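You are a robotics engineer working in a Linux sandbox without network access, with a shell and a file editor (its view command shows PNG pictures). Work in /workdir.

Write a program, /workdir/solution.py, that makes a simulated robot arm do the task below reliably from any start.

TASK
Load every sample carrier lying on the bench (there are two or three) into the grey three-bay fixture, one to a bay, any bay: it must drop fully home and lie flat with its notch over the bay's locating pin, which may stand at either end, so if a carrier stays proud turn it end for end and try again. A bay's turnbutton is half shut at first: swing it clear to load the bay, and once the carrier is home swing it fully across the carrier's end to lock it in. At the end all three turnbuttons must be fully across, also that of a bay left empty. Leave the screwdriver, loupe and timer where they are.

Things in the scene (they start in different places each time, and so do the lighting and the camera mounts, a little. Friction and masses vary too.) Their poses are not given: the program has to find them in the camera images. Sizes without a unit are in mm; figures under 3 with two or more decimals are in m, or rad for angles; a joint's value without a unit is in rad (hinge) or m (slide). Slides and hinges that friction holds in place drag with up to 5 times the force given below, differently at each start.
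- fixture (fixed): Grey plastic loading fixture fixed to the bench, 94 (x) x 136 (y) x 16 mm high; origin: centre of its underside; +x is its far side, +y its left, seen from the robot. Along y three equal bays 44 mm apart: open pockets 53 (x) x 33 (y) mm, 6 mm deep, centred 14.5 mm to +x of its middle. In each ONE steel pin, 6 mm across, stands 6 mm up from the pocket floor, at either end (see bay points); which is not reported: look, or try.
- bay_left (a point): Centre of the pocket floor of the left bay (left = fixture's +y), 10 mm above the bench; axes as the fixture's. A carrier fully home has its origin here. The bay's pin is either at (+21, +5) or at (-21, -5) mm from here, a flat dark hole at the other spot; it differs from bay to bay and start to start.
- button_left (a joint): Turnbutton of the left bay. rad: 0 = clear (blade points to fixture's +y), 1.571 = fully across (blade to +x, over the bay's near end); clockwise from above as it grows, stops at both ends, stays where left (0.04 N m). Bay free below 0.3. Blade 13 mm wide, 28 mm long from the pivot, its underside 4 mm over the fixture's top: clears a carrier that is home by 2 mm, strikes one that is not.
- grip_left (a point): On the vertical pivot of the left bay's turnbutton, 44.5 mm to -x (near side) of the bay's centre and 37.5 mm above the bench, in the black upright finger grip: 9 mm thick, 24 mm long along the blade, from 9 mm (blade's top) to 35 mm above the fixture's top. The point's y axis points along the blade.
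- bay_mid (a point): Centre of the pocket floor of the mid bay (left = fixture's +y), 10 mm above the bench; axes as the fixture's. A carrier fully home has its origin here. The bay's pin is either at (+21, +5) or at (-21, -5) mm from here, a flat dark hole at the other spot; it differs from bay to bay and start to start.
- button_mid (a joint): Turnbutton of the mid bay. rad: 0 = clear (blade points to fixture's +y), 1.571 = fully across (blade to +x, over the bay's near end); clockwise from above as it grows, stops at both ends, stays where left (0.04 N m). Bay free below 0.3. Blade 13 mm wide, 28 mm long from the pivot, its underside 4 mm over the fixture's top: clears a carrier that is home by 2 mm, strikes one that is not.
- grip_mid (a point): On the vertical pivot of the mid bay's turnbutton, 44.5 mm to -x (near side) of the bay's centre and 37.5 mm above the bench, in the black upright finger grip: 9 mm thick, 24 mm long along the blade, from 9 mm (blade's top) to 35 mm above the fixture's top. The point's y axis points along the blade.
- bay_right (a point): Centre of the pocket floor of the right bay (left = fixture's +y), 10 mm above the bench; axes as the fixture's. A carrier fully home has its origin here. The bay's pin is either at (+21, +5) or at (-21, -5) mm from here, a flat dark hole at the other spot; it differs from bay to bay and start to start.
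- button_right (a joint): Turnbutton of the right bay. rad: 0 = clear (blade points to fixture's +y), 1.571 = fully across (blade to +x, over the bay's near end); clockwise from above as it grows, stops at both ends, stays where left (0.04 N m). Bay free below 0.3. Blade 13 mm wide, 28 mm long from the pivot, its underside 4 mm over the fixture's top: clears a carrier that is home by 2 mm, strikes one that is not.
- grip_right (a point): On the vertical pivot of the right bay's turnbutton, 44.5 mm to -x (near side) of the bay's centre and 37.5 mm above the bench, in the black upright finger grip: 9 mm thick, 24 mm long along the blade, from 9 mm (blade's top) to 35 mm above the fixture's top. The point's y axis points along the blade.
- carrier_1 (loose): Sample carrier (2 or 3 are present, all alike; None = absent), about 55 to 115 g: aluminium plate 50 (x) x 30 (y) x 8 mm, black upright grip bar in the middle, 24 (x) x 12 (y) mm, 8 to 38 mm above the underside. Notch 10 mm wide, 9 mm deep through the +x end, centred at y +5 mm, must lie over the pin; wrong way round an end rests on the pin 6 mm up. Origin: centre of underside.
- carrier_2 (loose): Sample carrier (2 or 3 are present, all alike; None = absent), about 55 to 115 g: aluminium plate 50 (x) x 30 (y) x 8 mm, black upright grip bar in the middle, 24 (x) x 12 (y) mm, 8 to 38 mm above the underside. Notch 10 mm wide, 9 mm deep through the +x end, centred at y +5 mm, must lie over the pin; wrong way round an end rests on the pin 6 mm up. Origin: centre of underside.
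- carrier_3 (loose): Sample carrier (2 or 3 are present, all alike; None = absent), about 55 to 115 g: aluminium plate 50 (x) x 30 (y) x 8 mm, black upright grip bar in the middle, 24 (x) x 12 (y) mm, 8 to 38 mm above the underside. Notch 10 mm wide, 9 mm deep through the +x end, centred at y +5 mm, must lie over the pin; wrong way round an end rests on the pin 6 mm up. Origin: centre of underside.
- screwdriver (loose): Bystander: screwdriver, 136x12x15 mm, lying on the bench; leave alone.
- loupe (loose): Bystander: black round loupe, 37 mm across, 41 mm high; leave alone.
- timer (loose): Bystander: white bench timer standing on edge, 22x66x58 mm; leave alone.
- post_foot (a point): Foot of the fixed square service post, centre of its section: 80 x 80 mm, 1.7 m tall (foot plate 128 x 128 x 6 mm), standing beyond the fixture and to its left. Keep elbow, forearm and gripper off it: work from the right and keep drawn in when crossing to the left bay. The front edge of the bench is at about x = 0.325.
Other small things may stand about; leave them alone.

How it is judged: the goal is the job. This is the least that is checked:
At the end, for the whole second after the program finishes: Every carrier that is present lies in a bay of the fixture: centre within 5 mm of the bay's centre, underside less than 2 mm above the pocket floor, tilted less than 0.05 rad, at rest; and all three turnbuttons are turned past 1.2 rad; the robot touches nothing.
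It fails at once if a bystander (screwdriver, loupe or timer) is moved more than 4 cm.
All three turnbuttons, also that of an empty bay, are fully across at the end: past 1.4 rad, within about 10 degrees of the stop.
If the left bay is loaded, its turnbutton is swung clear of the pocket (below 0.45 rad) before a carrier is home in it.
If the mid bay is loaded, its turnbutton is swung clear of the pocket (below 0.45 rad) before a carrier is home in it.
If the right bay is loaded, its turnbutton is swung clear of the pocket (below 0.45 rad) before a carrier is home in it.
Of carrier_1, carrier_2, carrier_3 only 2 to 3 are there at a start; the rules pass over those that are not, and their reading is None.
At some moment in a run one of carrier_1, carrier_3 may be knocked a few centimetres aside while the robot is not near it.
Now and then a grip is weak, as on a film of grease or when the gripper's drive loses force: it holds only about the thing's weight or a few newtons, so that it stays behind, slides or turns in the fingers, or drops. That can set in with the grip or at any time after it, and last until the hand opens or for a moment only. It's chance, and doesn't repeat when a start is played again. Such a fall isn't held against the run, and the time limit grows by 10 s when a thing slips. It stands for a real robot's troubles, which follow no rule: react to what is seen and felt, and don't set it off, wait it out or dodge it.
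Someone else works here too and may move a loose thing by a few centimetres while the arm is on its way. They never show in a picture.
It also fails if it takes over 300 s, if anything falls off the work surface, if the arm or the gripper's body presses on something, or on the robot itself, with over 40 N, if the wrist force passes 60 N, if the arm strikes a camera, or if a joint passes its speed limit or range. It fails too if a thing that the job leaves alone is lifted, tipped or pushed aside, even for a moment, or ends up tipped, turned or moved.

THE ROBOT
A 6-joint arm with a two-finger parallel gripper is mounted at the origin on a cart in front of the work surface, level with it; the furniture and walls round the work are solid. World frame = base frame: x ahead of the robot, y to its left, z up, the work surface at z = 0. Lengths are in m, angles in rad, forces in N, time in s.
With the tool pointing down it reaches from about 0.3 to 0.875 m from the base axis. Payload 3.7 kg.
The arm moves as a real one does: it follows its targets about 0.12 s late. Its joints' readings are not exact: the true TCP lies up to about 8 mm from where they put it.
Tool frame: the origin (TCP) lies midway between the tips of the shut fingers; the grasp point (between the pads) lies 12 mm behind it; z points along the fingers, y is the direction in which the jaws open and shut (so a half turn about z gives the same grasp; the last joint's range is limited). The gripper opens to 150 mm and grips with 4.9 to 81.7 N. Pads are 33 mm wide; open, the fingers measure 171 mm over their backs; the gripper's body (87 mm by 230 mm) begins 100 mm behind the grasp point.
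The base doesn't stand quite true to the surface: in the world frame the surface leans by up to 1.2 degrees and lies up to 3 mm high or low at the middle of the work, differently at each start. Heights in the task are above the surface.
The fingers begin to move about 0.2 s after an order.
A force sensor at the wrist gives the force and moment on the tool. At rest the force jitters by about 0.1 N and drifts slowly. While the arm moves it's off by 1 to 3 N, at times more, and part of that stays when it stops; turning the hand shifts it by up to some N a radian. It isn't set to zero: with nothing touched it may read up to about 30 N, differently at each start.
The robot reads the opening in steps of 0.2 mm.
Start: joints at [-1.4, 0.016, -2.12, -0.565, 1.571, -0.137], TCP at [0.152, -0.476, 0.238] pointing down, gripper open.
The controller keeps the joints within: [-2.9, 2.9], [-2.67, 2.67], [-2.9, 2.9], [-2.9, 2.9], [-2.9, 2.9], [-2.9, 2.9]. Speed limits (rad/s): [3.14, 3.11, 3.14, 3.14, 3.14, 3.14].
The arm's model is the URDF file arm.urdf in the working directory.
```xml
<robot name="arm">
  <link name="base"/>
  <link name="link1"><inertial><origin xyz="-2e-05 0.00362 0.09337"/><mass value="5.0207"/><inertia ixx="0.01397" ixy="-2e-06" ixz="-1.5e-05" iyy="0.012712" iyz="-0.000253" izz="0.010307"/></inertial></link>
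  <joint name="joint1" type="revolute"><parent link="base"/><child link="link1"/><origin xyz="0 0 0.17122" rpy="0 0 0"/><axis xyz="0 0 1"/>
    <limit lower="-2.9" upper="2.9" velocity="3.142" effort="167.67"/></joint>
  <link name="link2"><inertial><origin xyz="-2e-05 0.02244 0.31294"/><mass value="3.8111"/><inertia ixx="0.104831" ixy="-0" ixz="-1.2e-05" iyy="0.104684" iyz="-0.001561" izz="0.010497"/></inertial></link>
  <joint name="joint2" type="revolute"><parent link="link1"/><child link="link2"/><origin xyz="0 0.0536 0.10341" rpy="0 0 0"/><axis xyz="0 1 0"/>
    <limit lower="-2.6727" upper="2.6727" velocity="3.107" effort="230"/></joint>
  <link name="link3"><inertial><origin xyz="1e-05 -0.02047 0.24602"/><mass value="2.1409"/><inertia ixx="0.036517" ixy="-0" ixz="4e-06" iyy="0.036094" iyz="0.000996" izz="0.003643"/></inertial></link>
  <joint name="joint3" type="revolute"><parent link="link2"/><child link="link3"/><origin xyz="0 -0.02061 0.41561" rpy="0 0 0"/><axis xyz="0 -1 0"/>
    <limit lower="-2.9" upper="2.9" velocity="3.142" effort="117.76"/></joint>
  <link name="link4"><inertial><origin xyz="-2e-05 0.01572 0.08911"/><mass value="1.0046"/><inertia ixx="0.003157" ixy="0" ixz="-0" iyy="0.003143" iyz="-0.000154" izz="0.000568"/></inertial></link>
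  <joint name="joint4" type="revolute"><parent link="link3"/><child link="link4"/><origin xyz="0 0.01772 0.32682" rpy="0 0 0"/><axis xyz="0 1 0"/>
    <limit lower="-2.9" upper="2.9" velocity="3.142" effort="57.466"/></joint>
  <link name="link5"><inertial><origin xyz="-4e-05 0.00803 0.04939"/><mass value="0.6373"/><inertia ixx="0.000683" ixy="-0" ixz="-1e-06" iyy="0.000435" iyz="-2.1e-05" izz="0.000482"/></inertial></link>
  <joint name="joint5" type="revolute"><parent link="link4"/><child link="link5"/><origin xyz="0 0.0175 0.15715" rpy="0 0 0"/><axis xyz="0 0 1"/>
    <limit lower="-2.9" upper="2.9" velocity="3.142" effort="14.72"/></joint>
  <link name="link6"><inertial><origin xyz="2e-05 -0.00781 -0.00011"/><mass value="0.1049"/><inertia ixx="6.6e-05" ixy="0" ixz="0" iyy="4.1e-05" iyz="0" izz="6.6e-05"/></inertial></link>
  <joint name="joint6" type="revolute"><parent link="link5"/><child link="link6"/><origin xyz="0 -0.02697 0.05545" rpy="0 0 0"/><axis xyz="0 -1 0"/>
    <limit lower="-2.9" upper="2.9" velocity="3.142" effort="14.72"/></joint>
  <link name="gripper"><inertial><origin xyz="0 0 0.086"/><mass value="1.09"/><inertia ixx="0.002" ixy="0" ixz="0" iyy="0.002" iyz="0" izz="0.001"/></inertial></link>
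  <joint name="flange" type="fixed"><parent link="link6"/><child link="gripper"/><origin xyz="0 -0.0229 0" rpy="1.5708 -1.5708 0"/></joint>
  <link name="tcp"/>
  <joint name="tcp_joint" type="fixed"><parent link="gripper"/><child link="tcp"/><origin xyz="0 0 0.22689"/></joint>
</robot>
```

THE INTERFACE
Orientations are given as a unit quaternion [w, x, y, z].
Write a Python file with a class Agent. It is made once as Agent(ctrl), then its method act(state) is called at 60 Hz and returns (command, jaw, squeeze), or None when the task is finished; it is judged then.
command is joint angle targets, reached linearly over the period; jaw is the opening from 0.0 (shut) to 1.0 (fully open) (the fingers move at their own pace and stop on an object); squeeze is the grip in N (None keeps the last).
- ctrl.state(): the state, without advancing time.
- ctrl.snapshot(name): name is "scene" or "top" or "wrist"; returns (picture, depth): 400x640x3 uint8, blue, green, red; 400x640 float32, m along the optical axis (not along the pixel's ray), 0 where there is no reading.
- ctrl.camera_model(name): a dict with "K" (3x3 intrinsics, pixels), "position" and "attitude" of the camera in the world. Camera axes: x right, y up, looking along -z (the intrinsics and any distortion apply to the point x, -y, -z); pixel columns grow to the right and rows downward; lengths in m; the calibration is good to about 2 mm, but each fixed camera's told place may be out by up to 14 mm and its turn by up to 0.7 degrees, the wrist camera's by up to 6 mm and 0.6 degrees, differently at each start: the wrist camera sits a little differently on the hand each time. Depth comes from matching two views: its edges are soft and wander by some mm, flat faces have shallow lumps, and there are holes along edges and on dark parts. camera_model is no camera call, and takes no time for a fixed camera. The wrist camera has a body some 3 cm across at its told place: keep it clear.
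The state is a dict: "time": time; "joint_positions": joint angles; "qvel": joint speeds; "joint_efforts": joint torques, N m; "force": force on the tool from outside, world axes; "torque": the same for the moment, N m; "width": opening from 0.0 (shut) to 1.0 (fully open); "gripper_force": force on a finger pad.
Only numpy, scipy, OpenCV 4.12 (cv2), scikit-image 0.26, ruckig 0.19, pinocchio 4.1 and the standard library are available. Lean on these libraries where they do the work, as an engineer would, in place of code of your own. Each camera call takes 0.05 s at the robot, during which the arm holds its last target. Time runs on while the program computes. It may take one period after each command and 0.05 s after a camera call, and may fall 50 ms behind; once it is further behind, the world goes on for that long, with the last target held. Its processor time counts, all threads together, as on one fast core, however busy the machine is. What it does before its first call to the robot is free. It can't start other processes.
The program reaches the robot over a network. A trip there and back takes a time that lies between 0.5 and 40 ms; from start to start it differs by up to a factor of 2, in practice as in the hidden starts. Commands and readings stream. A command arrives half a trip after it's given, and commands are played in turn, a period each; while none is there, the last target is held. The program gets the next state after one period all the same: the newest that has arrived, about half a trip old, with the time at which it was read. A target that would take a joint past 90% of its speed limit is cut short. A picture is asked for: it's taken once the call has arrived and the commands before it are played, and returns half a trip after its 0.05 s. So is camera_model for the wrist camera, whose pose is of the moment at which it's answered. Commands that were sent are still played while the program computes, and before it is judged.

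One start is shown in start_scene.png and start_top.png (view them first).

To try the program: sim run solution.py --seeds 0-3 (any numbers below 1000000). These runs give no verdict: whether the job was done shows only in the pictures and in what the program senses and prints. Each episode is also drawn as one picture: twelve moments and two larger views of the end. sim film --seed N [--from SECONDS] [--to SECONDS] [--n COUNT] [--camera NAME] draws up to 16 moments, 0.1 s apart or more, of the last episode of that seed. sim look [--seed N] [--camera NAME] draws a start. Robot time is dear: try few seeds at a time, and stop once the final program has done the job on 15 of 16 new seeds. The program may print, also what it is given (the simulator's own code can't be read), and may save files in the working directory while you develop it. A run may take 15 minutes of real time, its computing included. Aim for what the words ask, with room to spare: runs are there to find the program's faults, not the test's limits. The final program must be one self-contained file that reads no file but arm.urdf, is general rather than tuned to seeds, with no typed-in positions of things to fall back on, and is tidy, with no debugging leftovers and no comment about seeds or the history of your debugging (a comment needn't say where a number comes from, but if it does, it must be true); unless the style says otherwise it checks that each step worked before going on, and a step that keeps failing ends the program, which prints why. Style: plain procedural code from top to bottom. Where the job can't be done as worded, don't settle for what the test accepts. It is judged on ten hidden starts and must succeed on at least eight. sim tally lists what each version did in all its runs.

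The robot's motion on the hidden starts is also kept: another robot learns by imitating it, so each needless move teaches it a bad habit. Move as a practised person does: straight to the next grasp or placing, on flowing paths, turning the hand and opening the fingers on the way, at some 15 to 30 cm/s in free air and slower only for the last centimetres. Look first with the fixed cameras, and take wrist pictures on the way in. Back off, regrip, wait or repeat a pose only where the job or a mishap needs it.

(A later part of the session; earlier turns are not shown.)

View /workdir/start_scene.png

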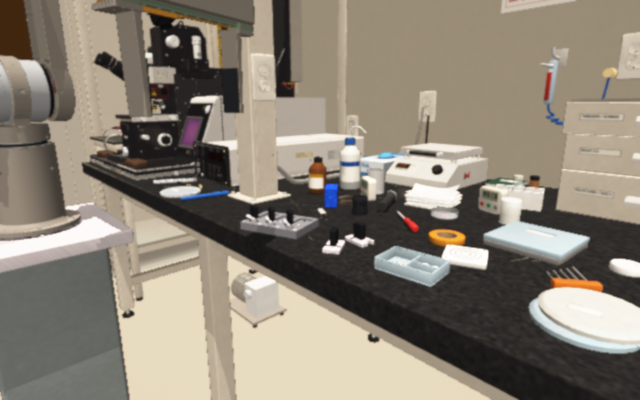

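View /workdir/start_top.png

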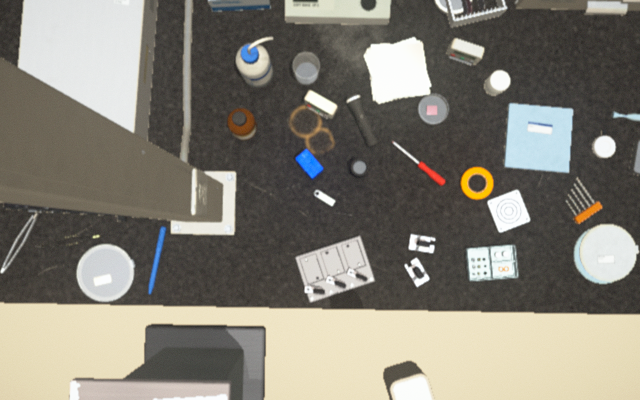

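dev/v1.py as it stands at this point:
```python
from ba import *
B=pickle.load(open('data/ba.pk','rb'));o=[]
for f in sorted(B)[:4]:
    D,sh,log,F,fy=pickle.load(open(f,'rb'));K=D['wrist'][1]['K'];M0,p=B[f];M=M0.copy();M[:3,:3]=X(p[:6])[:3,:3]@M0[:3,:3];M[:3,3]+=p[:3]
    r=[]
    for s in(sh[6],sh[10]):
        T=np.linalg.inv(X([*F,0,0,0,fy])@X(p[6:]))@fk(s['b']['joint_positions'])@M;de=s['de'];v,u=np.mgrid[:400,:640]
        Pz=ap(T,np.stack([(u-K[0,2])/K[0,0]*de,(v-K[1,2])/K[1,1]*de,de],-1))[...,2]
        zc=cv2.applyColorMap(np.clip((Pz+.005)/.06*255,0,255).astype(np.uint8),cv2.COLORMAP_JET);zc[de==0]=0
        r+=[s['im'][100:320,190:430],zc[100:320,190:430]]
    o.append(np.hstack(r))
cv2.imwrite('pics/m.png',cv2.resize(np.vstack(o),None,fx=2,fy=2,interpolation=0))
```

```bash
cd /workdir; cat > solution.py <<'E'
"""Load the sample carriers into the three-bay fixture and lock the turnbuttons.

The job is the generator `job` at the bottom; every `yield` is one control period.
Places are given in the fixture's frame, whose z = 0 is the bench. Hand angles ("yaw") are
those of the tool's x axis in that frame and stay near [-pi, 0], well inside the last joint's range.
"""
from itertools import product
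from types import SimpleNamespace

import cv2
import numpy as np
import pinocchio as pin
from ruckig import InputParameter, OutputParameter, Result, Ruckig, Synchronization
from scipy.interpolate import CubicHermiteSpline
from scipy.optimize import least_squares, linear_sum_assignment

cv2.setNumThreads(1)

MM = 1e-3
PERIOD = 1 / 60
CAMERA_CALL = 0.05
FULL_OPENING = 150 * MM

# The parts.
BAY_NAMES = ("left", "mid", "right")
BAYS = np.array([[14.5, 44, 10], [14.5, 0, 10], [14.5, -44, 10]]) * MM
PIVOTS = (BAYS + np.array([-44.5, 0, 0]) * MM) * [1, 1, 0]
FAR_SPOT = np.array([21, 5, 0]) * MM
FIXTURE_TOP = 16 * MM
BUTTON_TOP = 51 * MM
BUTTON_THICKNESS = 9 * MM
PLATE_TOP = 8 * MM
BAR_TOP = 38 * MM
BAR_THICKNESS = 12 * MM
CLEAR, ACROSS = 0.0, np.pi / 2

# How the hand works on them.
BUTTON_GRIP_HEIGHT = 33 * MM
BAR_GRIP_HEIGHT = 18 * MM
BUTTON_HOVER = 66 * MM
CARRY_HEIGHT = 78 * MM
SURVEY_HEIGHT = 130 * MM
BUTTON_OPENING = 22 * MM
BAR_OPENING = 26 * MM
SQUEEZE = 30.0
FAST, SLOW = 0.22, 0.03
TOUCH_FORCE = 4.0
TRIES = 5

FLIP = np.diag([1.0, -1.0, -1.0, 1.0])
MODEL = pin.buildModelFromUrdf("arm.urdf")
DATA = MODEL.createData()
TCP = MODEL.getFrameId("tcp")


class Failure(Exception):
    """A step that cannot be completed; the message says why."""


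# ---------------------------------------------------------------- geometry

def rigid(xyz=(0, 0, 0), rotvec=(0, 0, 0)):
    pose = np.eye(4)
    pose[:3, :3] = pin.exp3(np.array(rotvec, float))
    pose[:3, 3] = xyz
    return pose


def turned(xyz, yaw):
    return rigid(xyz, (0, 0, yaw))


def yaw_of(pose):
    return np.arctan2(pose[1, 0], pose[0, 0])


def nearest_half_turn(yaw, to):
    return yaw - np.pi * np.round((yaw - to) / np.pi)


def apply(pose, points):
    return points @ pose[:3, :3].T + pose[:3, 3]


def grid(xs, ys, zs):
    """All combinations of coordinates given in mm, as points in m."""
    return np.array(list(product(xs, ys, zs)), float) * MM


def forward(q):
    pin.framesForwardKinematics(MODEL, DATA, q)
    return DATA.oMf[TCP].homogeneous


def inverse(pose, q):
    for _ in range(2):
        now = forward(q)
        error = np.r_[pose[:3, 3] - now[:3, 3], pin.log3(pose[:3, :3] @ now[:3, :3].T)]
        jacobian = pin.computeFrameJacobian(MODEL, DATA, q, TCP, pin.LOCAL_WORLD_ALIGNED)
        q = q + np.linalg.solve(jacobian, error)
    return q


# ---------------------------------------------------------------- edge models
# An edge model is an array [sample, (point, tangent, direction of the darker side), xyz].

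def edge(start, end, dark_side, count):
    start, end = np.array(start, float), np.array(end, float)
    tangent = (end - start) / np.linalg.norm(end - start)
    return np.array([[point * MM, tangent, dark_side] for point in np.linspace(start, end, count)])


def rectangle(half_x, half_y, z, spacing):
    x, y = half_x - 2, half_y - 2
    return np.vstack([side for s in (1, -1) for side in (
        edge((s * half_x, -y, z), (s * half_x, y, z), (s, 0, 0), round(2 * y / spacing)),
        edge((-x, s * half_y, z), (x, s * half_y, z), (0, s, 0), round(2 * x / spacing)))])


def either_way(edges):
    """The same edges, for a background that may be lighter or darker."""
    return np.vstack([edges, edges * [[1], [1], [-1]]])


def finger_edges():
    """Outlines of the fully open fingers and their pads in the tool frame, measured in wrist pictures."""
    outer = np.vstack([edge((15.43, 85.16, -3.1), (14.98, 87.11, -85), (-1, 0, 0), 30),
                       edge((15.43, 80.5, 0), (15.43, 84.5, 0), (0, 0, -1), 6)])
    pad = np.vstack([edge((15.16, 77.35, -8), (14.32, 78.05, -62), (-1, 0, 0), 20),
                     edge((11, 77.06, -67.24), (-10, 77.23, -66.8), (0, 0, 1), 15)])
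    pad_far_side = edge((-14.34, 74.52, -8), (-14.79, 74.67, -55), (1, 0, 0), 20)
    mirror = [1, -1, 1]
    return np.vstack([outer, pad, pad_far_side, either_way(outer * mirror), pad * mirror])


FINGER_EDGES = finger_edges()
FIXTURE_EDGES = rectangle(47, 68, 16, 2.5)
PLATE_EDGES = rectangle(25, 15, 8, 1.5)
BAR_CORNERS = grid((-12, 12), (-6, 6), (8, 38))
HELD_CORNERS = grid((-28, 28), (-17, 17), (0, 35))
FINGER_CORNERS = grid((-16.5, 16.5), (0, 12), (-110, 0))
BODY_CORNERS = grid((-40, 30), (-115, 115), (-135, -110))


# ---------------------------------------------------------------- pictures

def camera_pose(model):
    w, x, y, z = model["attitude"]
    pose = rigid(model["position"])
    pose[:3, :3] = pin.Quaternion(w, x, y, z).matrix()
    return pose @ FLIP


def make_view(picture, depth, K, camera):
    grey = cv2.cvtColor(picture, cv2.COLOR_BGR2GRAY).astype(np.float32)
    return SimpleNamespace(grey=grey, depth=depth, K=K, camera=camera, world=np.linalg.inv(camera),
                           hidden=np.zeros(grey.shape, np.uint8), slopes=None)


def project(view, pose, points):
    seen = apply(view.world @ pose, points)
    return seen[..., :2] / seen[..., 2:] * view.K[0, 0] + view.K[:2, 2]


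def rays(view, pixels):
    """Camera-frame directions through pixels, scaled to unit depth."""
    return np.concatenate([(pixels - view.K[:2, 2]) / view.K[0, 0], np.ones_like(pixels[..., :1])], -1)


def sample(image, pixels, outside=0):
    points = np.array(pixels, np.float32, ndmin=3)
    mode = cv2.INTER_NEAREST if image.dtype == np.uint8 else cv2.INTER_LINEAR
    values = cv2.remap(image, points, None, mode, borderValue=outside)
    return values.reshape(pixels.shape[:-1] + image.shape[2:])


def cover(mask, view, pose, corners, margin):
    """Mark the outline of a convex body in a mask, grown by a margin in pixels."""
    hull = cv2.convexHull(project(view, pose, corners).round().astype(np.int32))
    cv2.fillConvexPoly(mask, hull, 1)
    cv2.polylines(mask, [hull], True, 1, 2 * margin)
    return mask


def wrist_view(robot):
    """Take a wrist picture, also on the move, and mask the hand in it."""
    before = robot.ctrl.state()
    picture, depth = robot.ctrl.snapshot("wrist")
    after = robot.ctrl.state()
    joints = CubicHermiteSpline(*([s[key] for s in (before, after)] for key in ("time", "joint_positions", "qvel")))
    hand = forward(joints(max(after["time"] - CAMERA_CALL, before["time"])))
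    view = make_view(picture, depth, robot.wrist_K, hand @ robot.mount)
    view.hand = hand
    finger = FINGER_CORNERS + [0, after["width"] * FULL_OPENING / 2, 0]
    for corners in (finger, finger * [1, -1, 1], BODY_CORNERS):
        cover(view.hidden, view, hand, corners, 3)
    return view


def cloud(view, frame, step):
    """Every step-th pixel's point in a frame, NaN where there is no reading or the hand is in the way."""
    rows, columns = np.mgrid[:view.depth.shape[0]:step, :view.depth.shape[1]:step]
    depth = view.depth[::step, ::step]
    hidden = cv2.dilate(view.hidden, np.ones((7, 7), np.uint8))[::step, ::step]
    depth = np.where((depth > 0) & (hidden == 0), depth, np.nan)
    seen = rays(view, np.dstack([columns, rows]).astype(float)) * depth[..., None]
    return apply(np.linalg.inv(frame) @ view.camera, seen)


def bench_level(view, frame, band):
    """Height in the frame at which the depth picture shows the bench."""
    heights = cloud(view, frame, 8)[..., 2]
    heights = heights[np.abs(heights) < band]
    if len(heights) < 100:
        raise Failure("the bench is not in view")
    return np.median(heights)


def levelled_cloud(view, frame):
    """Points in the fixture's frame, with the depth's scale error taken out against the bench."""
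    eye = apply(np.linalg.inv(frame), view.camera[:3, 3])
    scale = eye[2] / (eye[2] - bench_level(view, frame, 7 * MM))
    return eye + (cloud(view, frame, 2) - eye) * scale


def edges_in_view(view, pose, edges, hidden):
    """The unhidden samples: model points, their pixels, and picture normals towards the darker side."""
    points, tangents, dark = edges.transpose(1, 0, 2)
    pixels = project(view, pose, points)
    along = project(view, pose, points + tangents * MM) - pixels
    normals = along[:, ::-1] * [1, -1] / np.linalg.norm(along, axis=1, keepdims=True)
    normals *= np.sign(np.sum(normals * (project(view, pose, points + dark * MM) - pixels), 1, keepdims=True))
    free = sample(hidden, pixels, outside=1) == 0
    return points[free], pixels[free], normals[free]


def with_lower_edges(view, pose, edges):
    """Add the bottom edges of those sides of a slab that face the camera."""
    eye = apply(np.linalg.inv(pose), view.camera[:3, 3])
    lower = edges[np.sum((eye - edges[:, 0]) * edges[:, 2], 1) > 0.1 * eye[2]]
    lower[:, 0, 2] = 0
    return np.vstack([edges, lower])


def coarse_fit(view, pose, edges, shifts, yaws=(0.0,)):
    """Among the given shifts and turns of a pose, the one whose edges lie best on those of the picture."""
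    if view.slopes is None:
        smooth = cv2.GaussianBlur(cv2.log(view.grey + 10), (0, 0), 1.5)
        view.slopes = cv2.merge(cv2.split(np.dstack([cv2.Sobel(smooth, -1, *d) for d in ((1, 0), (0, 1))])))
        view.slopes[view.hidden > 0] = 0
    best_score, best = -np.inf, pose
    for yaw in yaws:
        trial = pose @ turned((0, 0, 0), yaw)
        points, _, normals = edges_in_view(view, trial, edges, np.zeros_like(view.hidden))
        if len(points) == 0:
            continue
        slopes = sample(view.slopes, project(view, trial, points + shifts[:, None]))
        scores = np.clip(-np.einsum("spk,pk->sp", slopes, normals), 0, 1).sum(1)
        if scores.max() > best_score:
            best_score, best = scores.max(), trial @ rigid(shifts[scores.argmax()])
    return best


def find_edges(view, pixels, normals, reach):
    """The strongest light-to-dark step within reach of each pixel, and whether it is distinct."""
    steps = np.arange(-reach - 1, reach + 1.1, 0.5)
    profile = sample(view.grey, pixels[:, None] + normals[:, None] * steps[:, None])
    drop = profile[:, :-2] - profile[:, 2:]
    peak = (drop[:, 1:-1] >= drop[:, :-2]) & (drop[:, 1:-1] >= drop[:, 2:])
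    strength = peak * drop[:, 1:-1] / (profile[:, 2:-2] + 10)
    rows, best = np.arange(len(pixels)), strength.argmax(1)
    left, middle, right = (drop[rows, best + k] for k in range(3))
    offset = steps[best + 2] + 0.25 * (left - right) / np.minimum(left - 2 * middle + right, -1e-3)
    return pixels + normals * offset[:, None], strength[rows, best] > 0.07


def fine_fit(view, pose, edges, spread, reaches, hidden):
    """Refine a pose on the picture's edges; spread is its prior doubt (x, y, z, three angles).

    Returns the pose and the number of samples that lie on an edge.
    """
    def moved(u):
        return pose @ rigid(*np.split(u * spread, 2))

    def misses(u):
        return np.sum((project(view, moved(u), points) - found) * normals, 1)

    u = np.zeros(6)
    for reach in reaches:
        points, pixels, normals = edges_in_view(view, moved(u), edges, hidden)
        if len(points) < 8:
            return pose, 0
        found, distinct = find_edges(view, pixels, normals, reach)
        points, found, normals = points[distinct], found[distinct], normals[distinct]
        u = least_squares(lambda v: np.r_[misses(v), v / 2], u, loss="cauchy", f_scale=reach / 3, max_nfev=5).x
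    return moved(u), int(np.sum(np.abs(misses(u)) < 0.8))


# ---------------------------------------------------------------- finding things

def calibrate_wrist(robot):
    """Find where the wrist camera sits on the hand from the open fingers in its picture."""
    model = robot.ctrl.camera_model("wrist")
    robot.wrist_K = model["K"]
    robot.mount = np.linalg.inv(forward(robot.ctrl.state()["joint_positions"])) @ camera_pose(model)
    view = wrist_view(robot)
    view.hidden[:] = 0
    span = np.arange(-9, 9.1, 1.5)
    hand = coarse_fit(view, view.hand, FINGER_EDGES, grid(span, span, span))
    hand, support = fine_fit(view, hand, FINGER_EDGES, [4 * MM] * 3 + [0.008] * 3, (4, 3, 2, 1.5), view.hidden)
    if support < 80:
        raise Failure("the fingers cannot be made out in the wrist picture")
    robot.mount = np.linalg.inv(hand) @ view.camera


def light_rectangles(view, height, length, width):
    """Poses of the light patches of a given size that lie at a given height in the world."""
    poses = []
    bench = np.percentile(view.grey, 30)
    for contrast in (2.0, 1.5, 2.7, 3.5):
        light = (view.grey > contrast * bench).astype(np.uint8)
        for contour in cv2.findContours(light, cv2.RETR_LIST, cv2.CHAIN_APPROX_SIMPLE)[0]:
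            if len(contour) < 8:
                continue
            directions = rays(view, contour[:, 0].astype(float)) @ view.camera[:3, :3].T
            outline = view.camera[:2, 3] + directions[:, :2] * (height - view.camera[2, 3]) / directions[:, 2:]
            centre, sides, angle = cv2.minAreaRect(outline.astype(np.float32))
            if sides[0] < sides[1]:
                sides, angle = sides[::-1], angle + 90
            fits = np.allclose(sides, (length, width), rtol=0.04, atol=5 * MM)
            if fits and all(np.linalg.norm(known[:2, 3] - centre) > 20 * MM for known in poses):
                poses.append(turned((*centre, 0), np.radians(angle)))
    return poses


def brightness(view, pose, points):
    return np.log(sample(view.grey, project(view, pose, points)) + 10).mean()


def read_button(view, frame, bay):
    """A turnbutton's angle from its light blade and black grip, and the contrast between the two."""
    blade, grip = grid((16, 19, 26), (-4.5, 4.5), (25,)), grid((-10, -6, 6, 10), (-3, 3), (38, 49))
    angles = np.arange(-0.2, 1.8, 0.04)
    poses = [frame @ turned(PIVOTS[bay], ACROSS - angle) for angle in angles]
    contrast = np.array([brightness(view, pose, blade) - brightness(view, pose, grip) for pose in poses])
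    return angles[contrast > contrast.max() - 0.05].mean(), contrast.max()


def hole_darkness(view, frame, spot):
    """How much darker a spot is than the darker part of its surroundings; None if the hand hides it."""
    around = np.linspace(0, 2 * np.pi, 12, endpoint=False)
    ring = project(view, frame, spot + 5.5 * MM * np.c_[np.cos(around), np.sin(around), 0 * around])
    if sample(view.hidden, ring, outside=1).any():
        return None
    return np.log(np.percentile(sample(view.grey, ring), 30) + 10) - brightness(view, frame, spot[None])


def survey(robot):
    """Find the fixture, its turnbuttons and pins, and the carriers with the top camera."""
    model = robot.ctrl.camera_model("top")
    view = make_view(*robot.ctrl.snapshot("top"), model["K"], camera_pose(model))
    flat = [4 * MM] * 2 + [0, 0, 0, 0.05]

    frames = [pose @ turned((0, 0, 0), side) for pose in light_rectangles(view, FIXTURE_TOP, 136 * MM, 94 * MM)
              for side in (np.pi / 2, -np.pi / 2)]
    frames = [fine_fit(view, frame, FIXTURE_EDGES, flat, (3, 1.5), view.hidden)[0] for frame in frames]
    contrasts = [min(read_button(view, frame, bay)[1] for bay in range(3)) for frame in frames]
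    if max(contrasts, default=0) < 0.5:
        raise Failure("the fixture is not to be seen from above")
    robot.frame = frames[np.argmax(contrasts)]
    robot.buttons = [read_button(view, robot.frame, bay)[0] for bay in range(3)]
    robot.pin_is_far = [hole_darkness(view, robot.frame, bay + FAR_SPOT) < 0.2 for bay in BAYS]

    ends, bar = grid((-21, 21), (-12, 12), (8,)), grid((-7, 0, 7), (-2, 2), (30,))
    poses = [pose for pose in light_rectangles(view, PLATE_TOP, 50 * MM, 30 * MM)
             if brightness(view, pose, ends) - brightness(view, pose, bar) > 0.6]
    poses = [np.linalg.inv(robot.frame) @ pose for pose in poses]
    robot.loose = [np.r_[pose[:3, 3], yaw_of(pose)] for pose in poses]
    if len(robot.loose) not in (2, 3):
        raise Failure(f"{len(robot.loose)} carriers seen from above instead of two or three")


def locate_fixture(robot, view):
    """Replace the top camera's rough pose of the fixture by the wrist camera's."""
    frame = robot.frame @ rigid((0, 0, bench_level(view, robot.frame, 30 * MM)))
    span = np.arange(-44, 44.1, 2)
    frame = coarse_fit(view, frame, FIXTURE_EDGES[::2], grid(span, span, (0,)))
    edges = with_lower_edges(view, frame, FIXTURE_EDGES)
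    frame, support = fine_fit(view, frame, edges, [4 * MM] * 3 + [0.02] * 3, (5, 3, 1.5, 1.5), view.hidden)
    if support < 50:
        raise Failure("the fixture cannot be made out in the wrist picture")
    robot.frame = frame


def track_fixture(robot, view, hidden):
    """Touch up the fixture's pose with a picture taken close to the work."""
    edges = with_lower_edges(view, robot.frame, FIXTURE_EDGES)
    frame, support = fine_fit(view, robot.frame, edges, [0.5 * MM] * 3 + [0.001] * 3, (2.5, 1.5), hidden)
    if support >= 40:
        robot.frame = frame


def read_pins(robot, view):
    """Correct the pins' ends wherever a picture of the empty fixture shows a far spot plainly."""
    for bay in range(3):
        darkness = hole_darkness(view, robot.frame, BAYS[bay] + FAR_SPOT)
        if darkness is not None and not 0.1 < darkness < 0.4:
            robot.pin_is_far[bay] = darkness < 0.2


def find_bars(points):
    """Carriers' grip bars in a levelled cloud, each as the carrier's (x, y, z, yaw)."""
    high = (points[..., 2] > 31 * MM) & (points[..., 2] < 75 * MM)
    for pivot in PIVOTS:
        high[high] = np.linalg.norm(points[high][:, :2] - pivot[:2], axis=1) > 18 * MM
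    count, labels = cv2.connectedComponents(cv2.dilate(high.astype(np.uint8), np.ones((3, 3), np.uint8)))
    bars = []
    for label in range(1, count):
        blob = points[high & (labels == label)]
        if len(blob) < 25:
            continue
        blob = blob[blob[:, 2] > np.percentile(blob[:, 2], 75) - 5 * MM]
        centre, sides, _ = cv2.minAreaRect(blob[:, :2].astype(np.float32))
        if 12 * MM < max(sides) < 36 * MM and min(sides) < 23 * MM:
            spread = np.cov(blob[:, :2].T)
            yaw = np.arctan2(2 * spread[0, 1], spread[0, 0] - spread[1, 1]) / 2
            bars.append(np.r_[centre, np.percentile(blob[:, 2], 65) - BAR_TOP, yaw])
    return bars


def fit_carrier(robot, view, bar):
    """A carrier's (x, y, z, yaw) from its plate's outline; None if there is no plate under the bar."""
    if np.all(np.abs(bar[:2]) < (65 * MM, 86 * MM)) and bar[2] > 3 * MM:
        return bar  # it lies on the fixture, against which the plate does not stand out
    span = np.arange(-8, 8.1, 2)
    pose = robot.frame @ turned((*bar[:2], 0), bar[3])
    pose = coarse_fit(view, pose, PLATE_EDGES[::2], grid(span, span, (0,)), np.arange(-0.6, 0.61, 0.12))
    hidden = cover(view.hidden.copy(), view, pose, BAR_CORNERS, 2)
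    pose, support = fine_fit(view, pose, PLATE_EDGES, [3 * MM] * 2 + [0, 0, 0, 0.1], (3, 1.5), hidden)
    pose = np.linalg.inv(robot.frame) @ pose
    return np.r_[pose[:3, 3], yaw_of(pose)] if support >= 25 else None


def spot_carrier(robot, view, reach):
    """Update the loose carriers from a wrist picture; tell whether it shows the first of them."""
    bars = [bar for bar in find_bars(levelled_cloud(view, robot.frame))
            if all(np.linalg.norm(bar[:2] - BAYS[bay, :2]) > 10 * MM for bay in robot.loaded)]
    distances = np.array([[np.linalg.norm(bar[:2] - known[:2]) for bar in bars] for known in robot.loose])
    seen = False
    for known, bar in zip(*linear_sum_assignment(np.minimum(distances, reach))):
        if known == 0 and distances[known, bar] < reach:
            carrier = fit_carrier(robot, view, bars[bar])
            if carrier is not None:
                robot.loose[0], seen = carrier, True
        elif distances[known, bar] < reach:
            robot.loose[known][:2] = bars[bar][:2]
    return seen


def read_grasp(robot, view, height):
    """Where the gripped carrier sits in the hand, and whether its notch faces the camera."""
    upright = view.hand @ FLIP
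    pose = upright @ rigid((0, 0, -height))
    edges = PLATE_EDGES[PLATE_EDGES[:, 0, 0] > 14 * MM]
    fitted, support = fine_fit(view, pose, edges, [3 * MM, 0.5 * MM, 0, 0, 0, 0], (5, 3, 1.5), view.hidden)
    notch = grid((19, 21, 23), (3, 5, 7), (8,))
    darkness = brightness(view, fitted, notch * [1, -1, 1]) - brightness(view, fitted, notch)
    return SimpleNamespace(offset=apply(np.linalg.inv(upright), fitted[:3, 3]), notch_ahead=darkness > 0.4,
                           support=support, darkness=darkness)


def held_plate_height(robot, view, points):
    """Height of the held plate's end next to the camera, relative to the TCP; None if it is not there."""
    local = apply(np.linalg.inv(view.hand @ FLIP) @ robot.frame, points)
    x, y, z = np.moveaxis(local, -1, 0)
    plate = z[(np.abs(x - 19 * MM) < 4 * MM) & (np.abs(y + 6 * MM) < 4 * MM) & (z > -35 * MM)]
    return np.median(plate) if len(plate) >= 5 else None


def lies_home(points, bay):
    """Tell from a levelled cloud whether a carrier lies flat on the floor of a bay."""
    x, y, z = np.moveaxis(points - BAYS[bay], -1, 0)
    bar = z[(np.abs(x) < 9 * MM) & (np.abs(y) < 4 * MM) & (z > 25 * MM)]
    ends = [z[(np.abs(x - end) < 4 * MM) & (np.abs(y) < 12 * MM)] for end in (-20 * MM, 20 * MM)]
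    errors = [np.median(bar) - BAR_TOP if len(bar) >= 10 else np.inf]
    errors += [np.median(end) - PLATE_TOP for end in ends if len(end) >= 40]
    return np.max(np.abs(errors)) < 2.2 * MM, np.round(np.array(errors) / MM, 1)


# ---------------------------------------------------------------- moving

def make_axes(position, speed, acceleration, jerk):
    axes = SimpleNamespace(planner=Ruckig(len(position), PERIOD), now=InputParameter(len(position)),
                           next=OutputParameter(len(position)), time_left=0.0)
    axes.now.current_position = axes.now.target_position = position
    axes.now.max_velocity, axes.now.max_acceleration, axes.now.max_jerk = speed, acceleration, jerk
    axes.now.synchronization = Synchronization.Phase
    return axes


def start_motion(robot):
    """Plan the hand's height apart from its place, yaw and lean, so that the two can overlap."""
    robot.q = robot.state["joint_positions"]
    hand = forward(robot.q)
    robot.across = make_axes([*hand[:2, 3], yaw_of(hand), 0, 0], [FAST, FAST, 2.0, 0.2, 0.2],
                             [0.9, 0.9, 7, 1, 1], [7, 7, 50, 10, 10])
    robot.upward = make_axes([hand[2, 3]], [FAST], [1.0], [9])


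def tick(robot):
    for axes in (robot.across, robot.upward):
        finished = axes.planner.update(axes.now, axes.next) == Result.Finished
        axes.next.pass_to_input(axes.now)
        axes.time_left = 0.0 if finished else axes.next.trajectory.duration - axes.next.time
    x, y, yaw, lean_x, lean_y = robot.across.now.current_position
    pose = rigid((x, y, robot.upward.now.current_position[0]), (lean_x, lean_y, 0)) @ turned((0, 0, 0), yaw) @ FLIP
    robot.q = inverse(pose, robot.q)
    yield robot.q, robot.opening / FULL_OPENING, SQUEEZE


def wait(robot, seconds):
    for _ in range(round(seconds / PERIOD)):
        yield from tick(robot)


def aim_across(robot, point, yaw):
    """Head for the spot above a point, with the hand square to the bench."""
    lean = np.cross([0, 0, 1], robot.frame[:3, 2])
    robot.across.now.target_position = [*apply(robot.frame, point)[:2], yaw_of(robot.frame) + yaw, *lean[:2]]
    robot.across.time_left = np.inf


def aim_height(robot, point, height, speed=FAST, end_speed=0.0):
    """Head for a height above the bench at a point."""
    robot.upward.now.target_position = [apply(robot.frame, np.r_[point[:2], height])[2]]
    robot.upward.now.target_velocity = [end_speed]
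    robot.upward.now.max_velocity = [speed]
    robot.upward.time_left = np.inf


def hand_pose(robot):
    """The measured pose of the hand in the fixture's frame."""
    return np.linalg.inv(robot.frame) @ forward(robot.state["joint_positions"])


def commanded_point(robot):
    world = np.r_[robot.across.now.current_position[:2], robot.upward.now.current_position]
    return apply(np.linalg.inv(robot.frame), world)


def gap(robot):
    return robot.state["width"] * FULL_OPENING


def travel(robot, point, yaw, height, lead=0.15, holding=False):
    """Rise, and swing over to a point once nearly up; return `lead` seconds before arriving.

    Returns False at once if the hand is meant to be holding a carrier and is empty.
    """
    aim_height(robot, point, height)
    swinging = False
    while not swinging or robot.across.time_left > lead:
        if not swinging and commanded_point(robot)[2] > min(height - 16 * MM, 54 * MM):
            aim_across(robot, point, yaw)
            swinging = True
        yield from tick(robot)
        if holding and gap(robot) < BAR_THICKNESS / 2:
            return False
    return True


def come_down(robot, point, yaw, gate):
    """Bring the open fingers down to a point, passing the gate height only when lined up."""
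    aim_across(robot, point, yaw)
    aim_height(robot, point, gate)
    while robot.across.time_left > 0.25:
        yield from tick(robot)
    aim_height(robot, point, point[2], speed=0.15)
    while robot.upward.time_left > 0.1:
        yield from tick(robot)


def close_fingers(robot):
    """Close until the fingers stop; return the gap between them."""
    robot.opening = 0.0
    yield from wait(robot, 0.25)
    gaps = [np.inf] * 4
    for _ in range(90):
        gaps.append(gap(robot))
        if gaps[-5] - gaps[-1] < 0.3 * MM and (robot.state["gripper_force"] > 0.5 or gaps[-1] < 2 * MM):
            break
        yield from tick(robot)
    return gap(robot)


def open_fingers(robot, opening):
    """Open, and return as soon as the fingers have let go."""
    closed = gap(robot)
    robot.opening = opening
    for _ in range(60):
        yield from tick(robot)
        if gap(robot) > min(closed + 1.5 * MM, opening - MM):
            break


def lower_until_touch(robot, point, slow_from):
    """Lower the hand to just past a point, slowly at the end; return how far above it it stopped."""
    if commanded_point(robot)[2] > point[2] + slow_from + 3 * MM:
        aim_height(robot, point, point[2] + slow_from, speed=0.15, end_speed=-SLOW)
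        while robot.upward.time_left > PERIOD:
            yield from tick(robot)
    aim_height(robot, point, point[2] - 1 * MM, speed=SLOW)
    forces, settled = [robot.state["force"][2]], 0
    while settled < 12:
        yield from tick(robot)
        forces.append(robot.state["force"][2])
        if forces[-1] - np.median(forces[-20:]) > TOUCH_FORCE:
            break
        settled += robot.upward.time_left == 0
    height = hand_pose(robot)[2, 3]
    aim_height(robot, point, height)
    return height - point[2]


# ---------------------------------------------------------------- the steps of the job

def button_yaw(angle):
    return -np.pi / 2 - angle


def approach_fixture(robot, bay):
    """Move in towards a turnbutton and take the close look that fixes the fixture's pose."""
    robot.opening = BUTTON_OPENING
    yield from travel(robot, PIVOTS[bay], button_yaw(robot.buttons[bay]), SURVEY_HEIGHT, lead=0.1)
    view = wrist_view(robot)
    locate_fixture(robot, view)
    read_pins(robot, view)


def swing_button(robot, bay, angle):
    """Take a turnbutton by its grip and swing it to an angle; the fingers' gap shows if it followed."""
    grip = PIVOTS[bay] + [0, 0, BUTTON_GRIP_HEIGHT]
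    robot.opening = BUTTON_OPENING
    for _ in range(TRIES):
        yaw = button_yaw(robot.buttons[bay])
        yield from travel(robot, grip, yaw, BUTTON_HOVER, lead=0.3)
        yield from come_down(robot, grip, yaw, BUTTON_TOP + 8 * MM)
        if (yield from close_fingers(robot)) > BUTTON_THICKNESS / 2:
            aim_across(robot, grip, button_yaw(angle))
            while robot.across.time_left > 0:
                yield from tick(robot)
            yield from wait(robot, 0.1)
        followed = abs(gap(robot) - BUTTON_THICKNESS) < 1.5 * MM
        yield from open_fingers(robot, BUTTON_OPENING)
        if followed:
            robot.buttons[bay] = angle
            return
        print(f"The {BAY_NAMES[bay]} turnbutton did not follow the hand; taking it again.")
        view = yield from rise_and_look(robot, CARRY_HEIGHT)
        track_fixture(robot, view, view.hidden)
        robot.buttons[bay] = np.clip(read_button(view, robot.frame, bay)[0], CLEAR, ACROSS)
    raise Failure(f"the {BAY_NAMES[bay]} turnbutton will not turn")


def rise_and_look(robot, height):
    aim_height(robot, commanded_point(robot), height)
    while max(robot.upward.time_left, robot.across.time_left) > 0.1:
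        yield from tick(robot)
    return wrist_view(robot)


def pick_up(robot):
    """Grip the first of the loose carriers; return how it sits in the hand, or None."""
    robot.opening = BAR_OPENING
    yaw = nearest_half_turn(robot.loose[0][3], -np.pi / 2)
    height, reach = CARRY_HEIGHT, 60 * MM
    for _ in range(TRIES):
        expected = robot.loose[0]
        yield from travel(robot, expected[:3], yaw, height)
        if not spot_carrier(robot, wrist_view(robot), reach):
            height, reach = height + 35 * MM, reach + 40 * MM
            continue
        carrier = robot.loose[0]
        yaw = nearest_half_turn(carrier[3], np.clip(yaw, -np.pi + 1.2, -1.2))
        if carrier[2] < 3 * MM or np.linalg.norm(carrier[:2] - expected[:2]) < 6 * MM:
            break
        height = CARRY_HEIGHT + carrier[2]
    else:
        raise Failure("a carrier is not to be found standing on the bench or the fixture")

    grip = carrier[:3] + [0, 0, BAR_GRIP_HEIGHT]
    yield from come_down(robot, grip, yaw, max(carrier[2] + BAR_TOP, BUTTON_TOP) + 8 * MM)
    if abs((yield from close_fingers(robot)) - BAR_THICKNESS) > 2 * MM:
        print("The fingers did not close on the grip bar.")
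        return None
    return read_grasp(robot, wrist_view(robot), BAR_GRIP_HEIGHT)


def seat_of(robot, bay, grasp):
    """The hand's point and yaw that put the held carrier home with its notch over the pin."""
    yaw = 0.0 if grasp.notch_ahead == robot.pin_is_far[bay] else -np.pi
    return BAYS[bay] - apply(turned((0, 0, 0), yaw), grasp.offset), yaw


def insert(robot, bay, grasp):
    """Carry the held carrier to a bay and lower it in; return False if it is lost on the way."""
    for attempt in range(3):
        if not (yield from travel(robot, *seat_of(robot, bay, grasp), CARRY_HEIGHT, lead=0.1, holding=True)):
            return False
        view = wrist_view(robot)
        track_fixture(robot, view, cover(view.hidden.copy(), view, view.hand, HELD_CORNERS, 3))
        plate = held_plate_height(robot, view, levelled_cloud(view, robot.frame))
        print("plate", plate)
        if plate is not None and abs(plate - PLATE_TOP - grasp.offset[2]) > 2 * MM:
            print("The carrier has slid in the fingers.")
            grasp.offset[2] = plate - PLATE_TOP
        seat, yaw = seat_of(robot, bay, grasp)
        aim_across(robot, seat, yaw)
        proud = yield from lower_until_touch(robot, seat, slow_from=12 * MM)
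        print("proud", proud)
        if proud < 2.5 * MM:
            break
        print(f"The carrier stands {proud / MM:.0f} mm proud of the {BAY_NAMES[bay]} bay; turning it end for end.")
        robot.pin_is_far[bay] = not robot.pin_is_far[bay]
    return True


def load_bay(robot, bay):
    """Bring the nearest loose carrier into a bay and see that it lies home."""
    here = commanded_point(robot)
    robot.loose.sort(key=lambda carrier: np.linalg.norm(carrier[:2] - here[:2]))
    for _ in range(TRIES):
        grasp = yield from pick_up(robot)
        placed = grasp is not None and (yield from insert(robot, bay, grasp))
        hand = hand_pose(robot)
        robot.loose[0] = np.r_[hand[:2, 3], 0, yaw_of(hand)]
        yield from open_fingers(robot, BAR_OPENING)
        if placed:
            view = yield from rise_and_look(robot, CARRY_HEIGHT)
            home = lies_home(levelled_cloud(view, robot.frame), bay)
            print("home", home)
            if home[0]:
                robot.loose.pop(0)
                robot.loaded.append(bay)
                return
        print(f"The carrier for the {BAY_NAMES[bay]} bay is not home; taking it again.")
    raise Failure(f"no carrier will go home in the {BAY_NAMES[bay]} bay")


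def job(robot):
    calibrate_wrist(robot)
    survey(robot)
    start_motion(robot)
    bays = range(3 - len(robot.loose), 3)  # with two carriers the bay next to the post stays empty
    yield from approach_fixture(robot, bays[0])
    for bay in bays:
        yield from swing_button(robot, bay, CLEAR)
    for bay in bays:
        yield from load_bay(robot, bay)
    for bay in (2, 1, 0):
        yield from swing_button(robot, bay, ACROSS)
    view = yield from rise_and_look(robot, SURVEY_HEIGHT)
    print([read_button(view, robot.frame, bay) for bay in range(3)])
    print([lies_home(levelled_cloud(view, robot.frame), bay) for bay in bays])
    print("Done.")


class Agent:
    def __init__(self, ctrl):
        self.robot = SimpleNamespace(ctrl=ctrl, state=None, opening=FULL_OPENING, loaded=[])
        self.job = job(self.robot)

    def act(self, state):
        self.robot.state = state
        try:
            return next(self.job, None)
        except Failure as failure:
            print(f"Stopped: {failure}.")
            return None
E
cat > dev/off.py <<'E'
import sys;sys.path.insert(0,'.')
import pickle,glob,time,numpy as np,cv2
import solution as S
from types import SimpleNamespace as NS
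np.set_printoptions(precision=2,suppress=True,linewidth=170)
B=pickle.load(open('data/ba.pk','rb'))
class C:
    def camera_model(s,n):return s.D[n][1]
    def state(s):return s.sh['b'] if s.after else s.sh['a']
    def snapshot(s,n):
        if n=='top':return s.D[n][0]
        s.after=True;return s.sh['im'],s.sh['de']
    def use(s,sh):s.sh=sh;s.after=False
for f in sorted(B):
    D,sh,log,F,fy=pickle.load(open(f,'rb'));c=C();c.D=D;c.use(sh[0]);r=NS(ctrl=c,loaded=[])
    t=time.process_time();S.calibrate_wrist(r);t1=time.process_time();S.survey(r);t2=time.process_time()
    print(f,(r.mount[:3,3]-B[f][0][:3,3])*1e3,'t',round(t1-t,3),round(t2-t1,3));print(np.array(r.buttons),r.pin_is_far,len(r.loose))
    v=S.make_view(*D['top'][0],D['top'][1]['K'],S.camera_pose(D['top'][1]));print('holes',np.array([S.hole_darkness(v,r.frame,b+S.FAR_SPOT) for b in S.BAYS]))
    F0=r.frame;ref=None
    for s in sh[1:9]:
        r.frame=F0;c.use(s);t=time.process_time();v=S.wrist_view(r)
        try:S.locate_fixture(r,v)
        except S.Failure as e:print(e);continue
        t=time.process_time()-t
        if ref is None:ref=r.frame
        d=np.linalg.inv(ref)@r.frame
        print('  ',d[:3,3]*1e3,np.degrees(S.pin.log3(d[:3,:3])),'t%.3f'%t,np.array([S.read_button(v,r.frame,b)[0] for b in range(3)]),np.array([S.hole_darkness(v,r.frame,b+S.FAR_SPOT) for b in S.BAYS],float))
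    for s in sh[9:]:
      for k in range(len(r.loose)):
        r.loose=r.loose[1:]+r.loose[:1];old=r.loose[0].copy()
        c.use(s);t=time.process_time();ok=S.spot_carrier(r,S.wrist_view(r),.06);print('  car',ok,old*[1e3,1e3,1e3,1],r.loose[0]*[1e3,1e3,1e3,1],'t%.3f'%(time.process_time()-t))
E
OMP_NUM_THREADS=1 OPENBLAS_NUM_THREADS=1 python dev/off.py
```

```text
data/c1_44142.pk [-1.13 -1.26  1.91] t 1.227 0.161
[0.66 0.44 0.84] [np.False_, np.False_, np.True_] 2
holes [ 0.48  0.49 -0.  ]
   [ 0.  0. -0.] [0. 0. 0.] t0.499 [0.66 0.42 0.86] [ 0.96  0.97 -0.17]
   [-0.   -0.14 -0.12] [-0.21  0.03  0.  ] t0.045 [0.66 0.36 0.86] [nan nan nan]
   [-0.05 -0.12 -0.51] [-0.1   0.51  0.14] t0.043 [0.7  0.8  0.88] [  nan   nan -0.16]
   [ 0.19  0.1  -0.05] [ 0.23 -0.38  0.04] t0.042 [0.64 0.46 0.88] [ 0.3   0.93 -0.19]
   [ 0.16  0.12 -0.51] [ 0.26 -0.83  0.08] t0.046 [0.68 1.58 0.54] [ 0.93  0.91 -0.18]
   [ 0.13  0.1  -0.4 ] [ 0.52 -0.72  0.03] t0.045 [0.66 0.44 0.86] [0.92  nan  nan]
   [ 0.13  0.23 -0.41] [ 0.43 -0.83  0.02] t0.050 [0.66 0.44 0.84] [0.96  nan  nan]
   [-0.08  0.49 -0.12] [-0.35 -1.09  0.  ] t0.043 [0.66 0.48 0.88] [0.92  nan  nan]
  car True [  -2.62 -178.45    0.      0.02] [  -3.2  -176.5     0.      0.04] t0.035
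  car True [ -57.3  -110.73    0.      2.35] [ -56.9  -110.94    0.     -0.79] t0.037
  car True [  -2.47 -177.79    0.      0.04] [  -3.3  -179.48    0.      0.03] t0.038
  car True [ -59.72 -111.8     0.     -0.79] [ -57.11 -112.81    0.     -0.84] t0.029
data/c1_44268.pk [-4.96 -1.62 -6.5 ] t 0.51 0.234
[0.9  0.4  0.62] [np.True_, np.False_, np.False_] 3
holes [-0.04  0.47  0.43]
   [ 0.  0. -0.] [ 0.  0. -0.] t0.067 [0.88 0.4  0.76] [ nan  nan 0.87]
   [-0.02  0.06  0.12] [0.03 0.03 0.02] t0.053 [0.9  0.38 0.76] [nan nan  1.]
   [ 0.15  0.04 -0.14] [ 0.38 -0.18 -0.04] t0.045 [1.36 1.74 0.76] [ nan  nan 0.89]
   [0.35 0.28 0.23] [-0.07 -0.82  0.08] t0.043 [-0.06  0.4   0.78] [-0.15  0.86  0.73]
   [-0.    0.54 -0.16] [ 0.18 -0.45  0.08] t0.045 [0.94 1.4  1.72] [-0.27  0.87  0.92]
   [-0.15  0.11 -0.39] [-0.4  -0.13 -0.02] t0.043 [0.88 0.44 0.76] [ nan 0.96  nan]
   [-0.41  0.2  -1.65] [-0.79 -0.06  0.01] t0.043 [0.9  0.42 0.76] [ nan 0.95  nan]
   [-0.3   0.4  -0.41] [-0.25 -1.07 -0.13] t0.047 [0.88 0.42 0.74] [ nan 0.89  nan]
  car True [  -4.44 -196.88    0.      2.44] [  -4.   -198.51    0.     -0.69] t0.031
  car True [  55.74 -162.48    0.      0.2 ] [  55.49 -162.47    0.      0.2 ] t0.035
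  car True [ -66.96 -149.33    0.      2.49] [ -68.05 -148.99   -0.     -0.65] t0.031
  car True [  -3.46 -197.99    0.     -0.69] [  -3.61 -199.61   -0.     -0.69] t0.031
  car True [  55.99 -164.43    0.      0.2 ] [  56.71 -163.73    0.      0.21] t0.030
  car True [ -66.69 -150.9    -0.     -0.65] [ -67.49 -149.7    -0.     -0.65] t0.031
data/c1_44977.pk [ 4.01 -0.89 -1.33] t 0.917 0.159
[0.5  0.98 0.86] [np.False_, np.True_, np.True_] 2
holes [ 0.51 -0.14 -0.21]
   [ 0.  0. -0.] [0. 0. 0.] t0.043 [0.54 1.   0.86] [ 0.71 -0.03 -0.12]
   [-0.08 -0.16  0.21] [-0.3   0.19 -0.04] t0.042 [0.54 1.04 0.88] [  nan  0.03 -0.1 ]
   [-0.14 -0.12 -0.16] [-0.07  0.53 -0.05] t0.043 [0.11 1.6  0.88] [ nan  nan -0.1]
   [-0.27  0.14 -0.15] [0.21 0.45 0.03] t0.041 [0.95 1.02 0.88] [  nan -0.08 -0.32]
   [-3.44  0.38  0.88] [-1.34  9.04  0.14] t0.042 [0.92 1.04 1.  ] [ 1.03 -0.18 -0.24]
   [-0.18 -0.26 -0.02] [-0.19 -0.36 -0.17] t0.046 [0.58 1.04 0.88] [ 0.94 -0.05   nan]
   [-0.18 -0.14 -0.63] [-0.11 -0.47 -0.12] t0.043 [0.58 1.06 0.88] [ 0.94 -0.09   nan]
   [-0.25  0.17 -0.14] [-0.1  -0.75 -0.06] t0.045 [0.56 1.04 0.88] [ 0.93 -0.12 -0.19]
  car True [  89.05 -131.67    0.     -0.09] [ 102.15 -144.36    0.     -0.08] t0.029
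  car True [  20.95 -174.79    0.      1.82] [  19.97 -173.15    0.     -1.3 ] t0.030
  car True [ 104.86 -144.52    0.     -0.08] [ 102.2  -146.74   -0.     -0.13] t0.030
  car True [  20.93 -175.05    0.     -1.3 ] [  20.43 -174.8     0.     -1.31] t0.029
data/c1_47200.pk [ 2.35 -3.2   1.04] t 0.907 0.132
[0.84 0.66 0.46] [np.False_, np.True_, np.False_] 3
holes [ 0.58 -0.19  0.57]
   [0. 0. 0.] [ 0. -0.  0.] t0.040 [0.9  0.68 0.5 ] [ 0.98 -0.1   0.85]
   [ 0.07 -0.1   0.21] [-0.01  0.14  0.01] t0.040 [0.92 0.68 0.5 ] [ nan  nan 0.97]
   [ 0.13 -0.39 -0.09] [-0.2  -0.09  0.03] t0.039 [-0.06 -0.14  0.48] [ nan  nan 0.92]
   [ 0.67 -0.08  1.03] [-0.66  0.14  0.02] t0.043 [1.68 0.7  0.52] [ 0.97 -0.3   0.91]
   [-2.72 -0.2  -1.27] [-1.1   7.54  0.09] t0.045 [0.88 0.85 1.5 ] [ 0.92 -0.08  1.02]
   [-0.38 -0.05  0.45] [ 1.28 -1.65  0.25] t0.044 [0.9  0.68 0.52] [  nan -0.04   nan]
   [-0.52  0.13  0.52] [ 1.33 -1.48  0.19] t0.044 [0.9  0.66 0.52] [  nan -0.05   nan]
   [-0.56  0.44  0.27] [ 0.76 -1.5   0.08] t0.045 [0.9  0.68 0.52] [  nan -0.12   nan]
  car True [  11.09 -174.8     0.     -0.04] [  11.04 -173.4     0.     -0.02] t0.031
  car True [  93.32 -126.36    0.      1.05] [  89.45 -125.83    0.      1.06] t0.032
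  car True [ -40.78 -130.99    0.      0.53] [ -41.44 -131.37    0.      0.56] t0.031
  car True [  12.67 -174.25    0.     -0.02] [  11.67 -175.42    0.     -0.04] t0.030
  car False [  93.32 -126.36    0.      1.06] [  93.32 -126.36    0.      1.06] t0.009
  car True [ -40.15 -130.47    0.      0.56] [ -40.53 -132.27    0.      0.55] t0.029
data/c1_48115.pk [-2.14 -2.31 -7.  ] t 0.896 0.15
[0.78 0.82 1.06] [np.False_, np.True_, np.True_] 3
holes [ 0.64 -0.05 -0.06]
   [-0.  0.  0.] [0. 0. 0.] t0.045 [0.61 0.84 1.06] [ 0.99   nan -0.38]
   [ 0.09 -0.22  0.34] [-0.07  0.21 -0.01] t0.043 [0.4  0.84 1.06] [ nan  nan -0.2]
   [ 0.35  0.17 -0.17] [-0.25 -0.66 -0.02] t0.041 [0.78 0.88 1.08] [  nan   nan -0.23]
   [0.12 0.61 0.34] [-0.63 -0.45 -0.02] t0.043 [1.76 0.88 1.08] [ 0.92 -0.25 -0.24]
   [-0.44  0.79  0.12] [-0.12 -0.16 -0.03] t0.043 [0.76 0.86 1.06] [ 0.91 -0.06 -0.07]
   [ 1.99 -0.59  0.17] [-0.79 -6.6  -0.1 ] t0.048 [0.9  0.86 1.06] [nan nan nan]
   [-0.33 -0.42  1.21] [ 0.06  0.25 -0.03] t0.057 [0.78 0.82 1.06] [  nan -0.15   nan]
   [-0.47  0.05 -0.45] [-0.04  0.09 -0.05] t0.048 [0.78 0.86 1.06] [  nan -0.22   nan]
  car True [   6.8  -189.04    0.     -0.25] [   6.93 -190.6    -0.     -0.24] t0.039
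  car False [434.13  71.89   0.     1.27] [434.13  71.89   0.     1.27] t0.012
  car True [ -56.12 -142.59    0.      0.57] [ -56.16 -142.75   -0.      0.58] t0.043
  car True [   7.42 -190.27   -0.     -0.24] [   6.72 -190.7    -0.     -0.24] t0.038
  car False [434.13  71.89   0.     1.27] [434.13  71.89   0.     1.27] t0.011
  car True [ -56.74 -142.67   -0.      0.58] [ -56.41 -142.53    0.      0.57] t0.034
data/c1_48394.pk [1.56 3.55 0.27] t 0.851 0.147
[0.78 0.5  0.86] [np.False_, np.False_, np.False_] 3
holes [0.63 0.59 0.54]
   [ 0. -0. -0.] [-0.  0. -0.] t0.043 [0.78 0.5  0.88] [0.9  1.05 1.  ]
   [-0.09 -0.05  0.18] [0.06 0.03 0.01] t0.041 [0.76 0.5  0.84] [0.99  nan 1.07]
   [-0.13  0.1   0.11] [ 0.21 -0.32 -0.01] t0.045 [1.68 0.48 0.84] [ nan 1.06 0.92]
   [-0.29  0.16  0.27] [-0.05 -0.25  0.01] t0.044 [0.78 1.64 0.86] [1.16 0.94 0.84]
   [-2.44  0.32  0.19] [-0.84  5.5   0.09] t0.052 [1.3  0.52 0.86] [1.05 0.92 0.87]
   [-0.14 -0.25  0.09] [0.32 0.25 0.01] t0.046 [0.76 0.48 0.82] [ nan 1.14  nan]
   [-0.11 -0.11  1.46] [0.67 0.05 0.05] t0.052 [0.78 0.48 0.82] [ nan 1.13  nan]
   [-0.15  0.06 -0.5 ] [-0.11 -0.07 -0.02] t0.043 [0.78 0.48 0.84] [ nan 1.04  nan]
  car True [ -36.92 -194.05    0.      2.49] [ -36.97 -194.95   -0.     -0.64] t0.031
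  car True [  31.22 -172.45    0.      1.21] [  32.39 -172.4    -0.      1.22] t0.030
  car True [ -81.75 -131.43    0.      0.62] [ -82.38 -131.66    0.      0.62] t0.029
  car True [ -36.83 -193.33   -0.     -0.64] [ -36.94 -195.16    0.     -0.64] t0.029
  car True [  32.77 -172.25   -0.      1.22] [  32.61 -173.03    0.      1.21] t0.031
  car True [ -82.58 -131.9     0.      0.62] [ -82.32 -131.73    0.      0.62] t0.030
```

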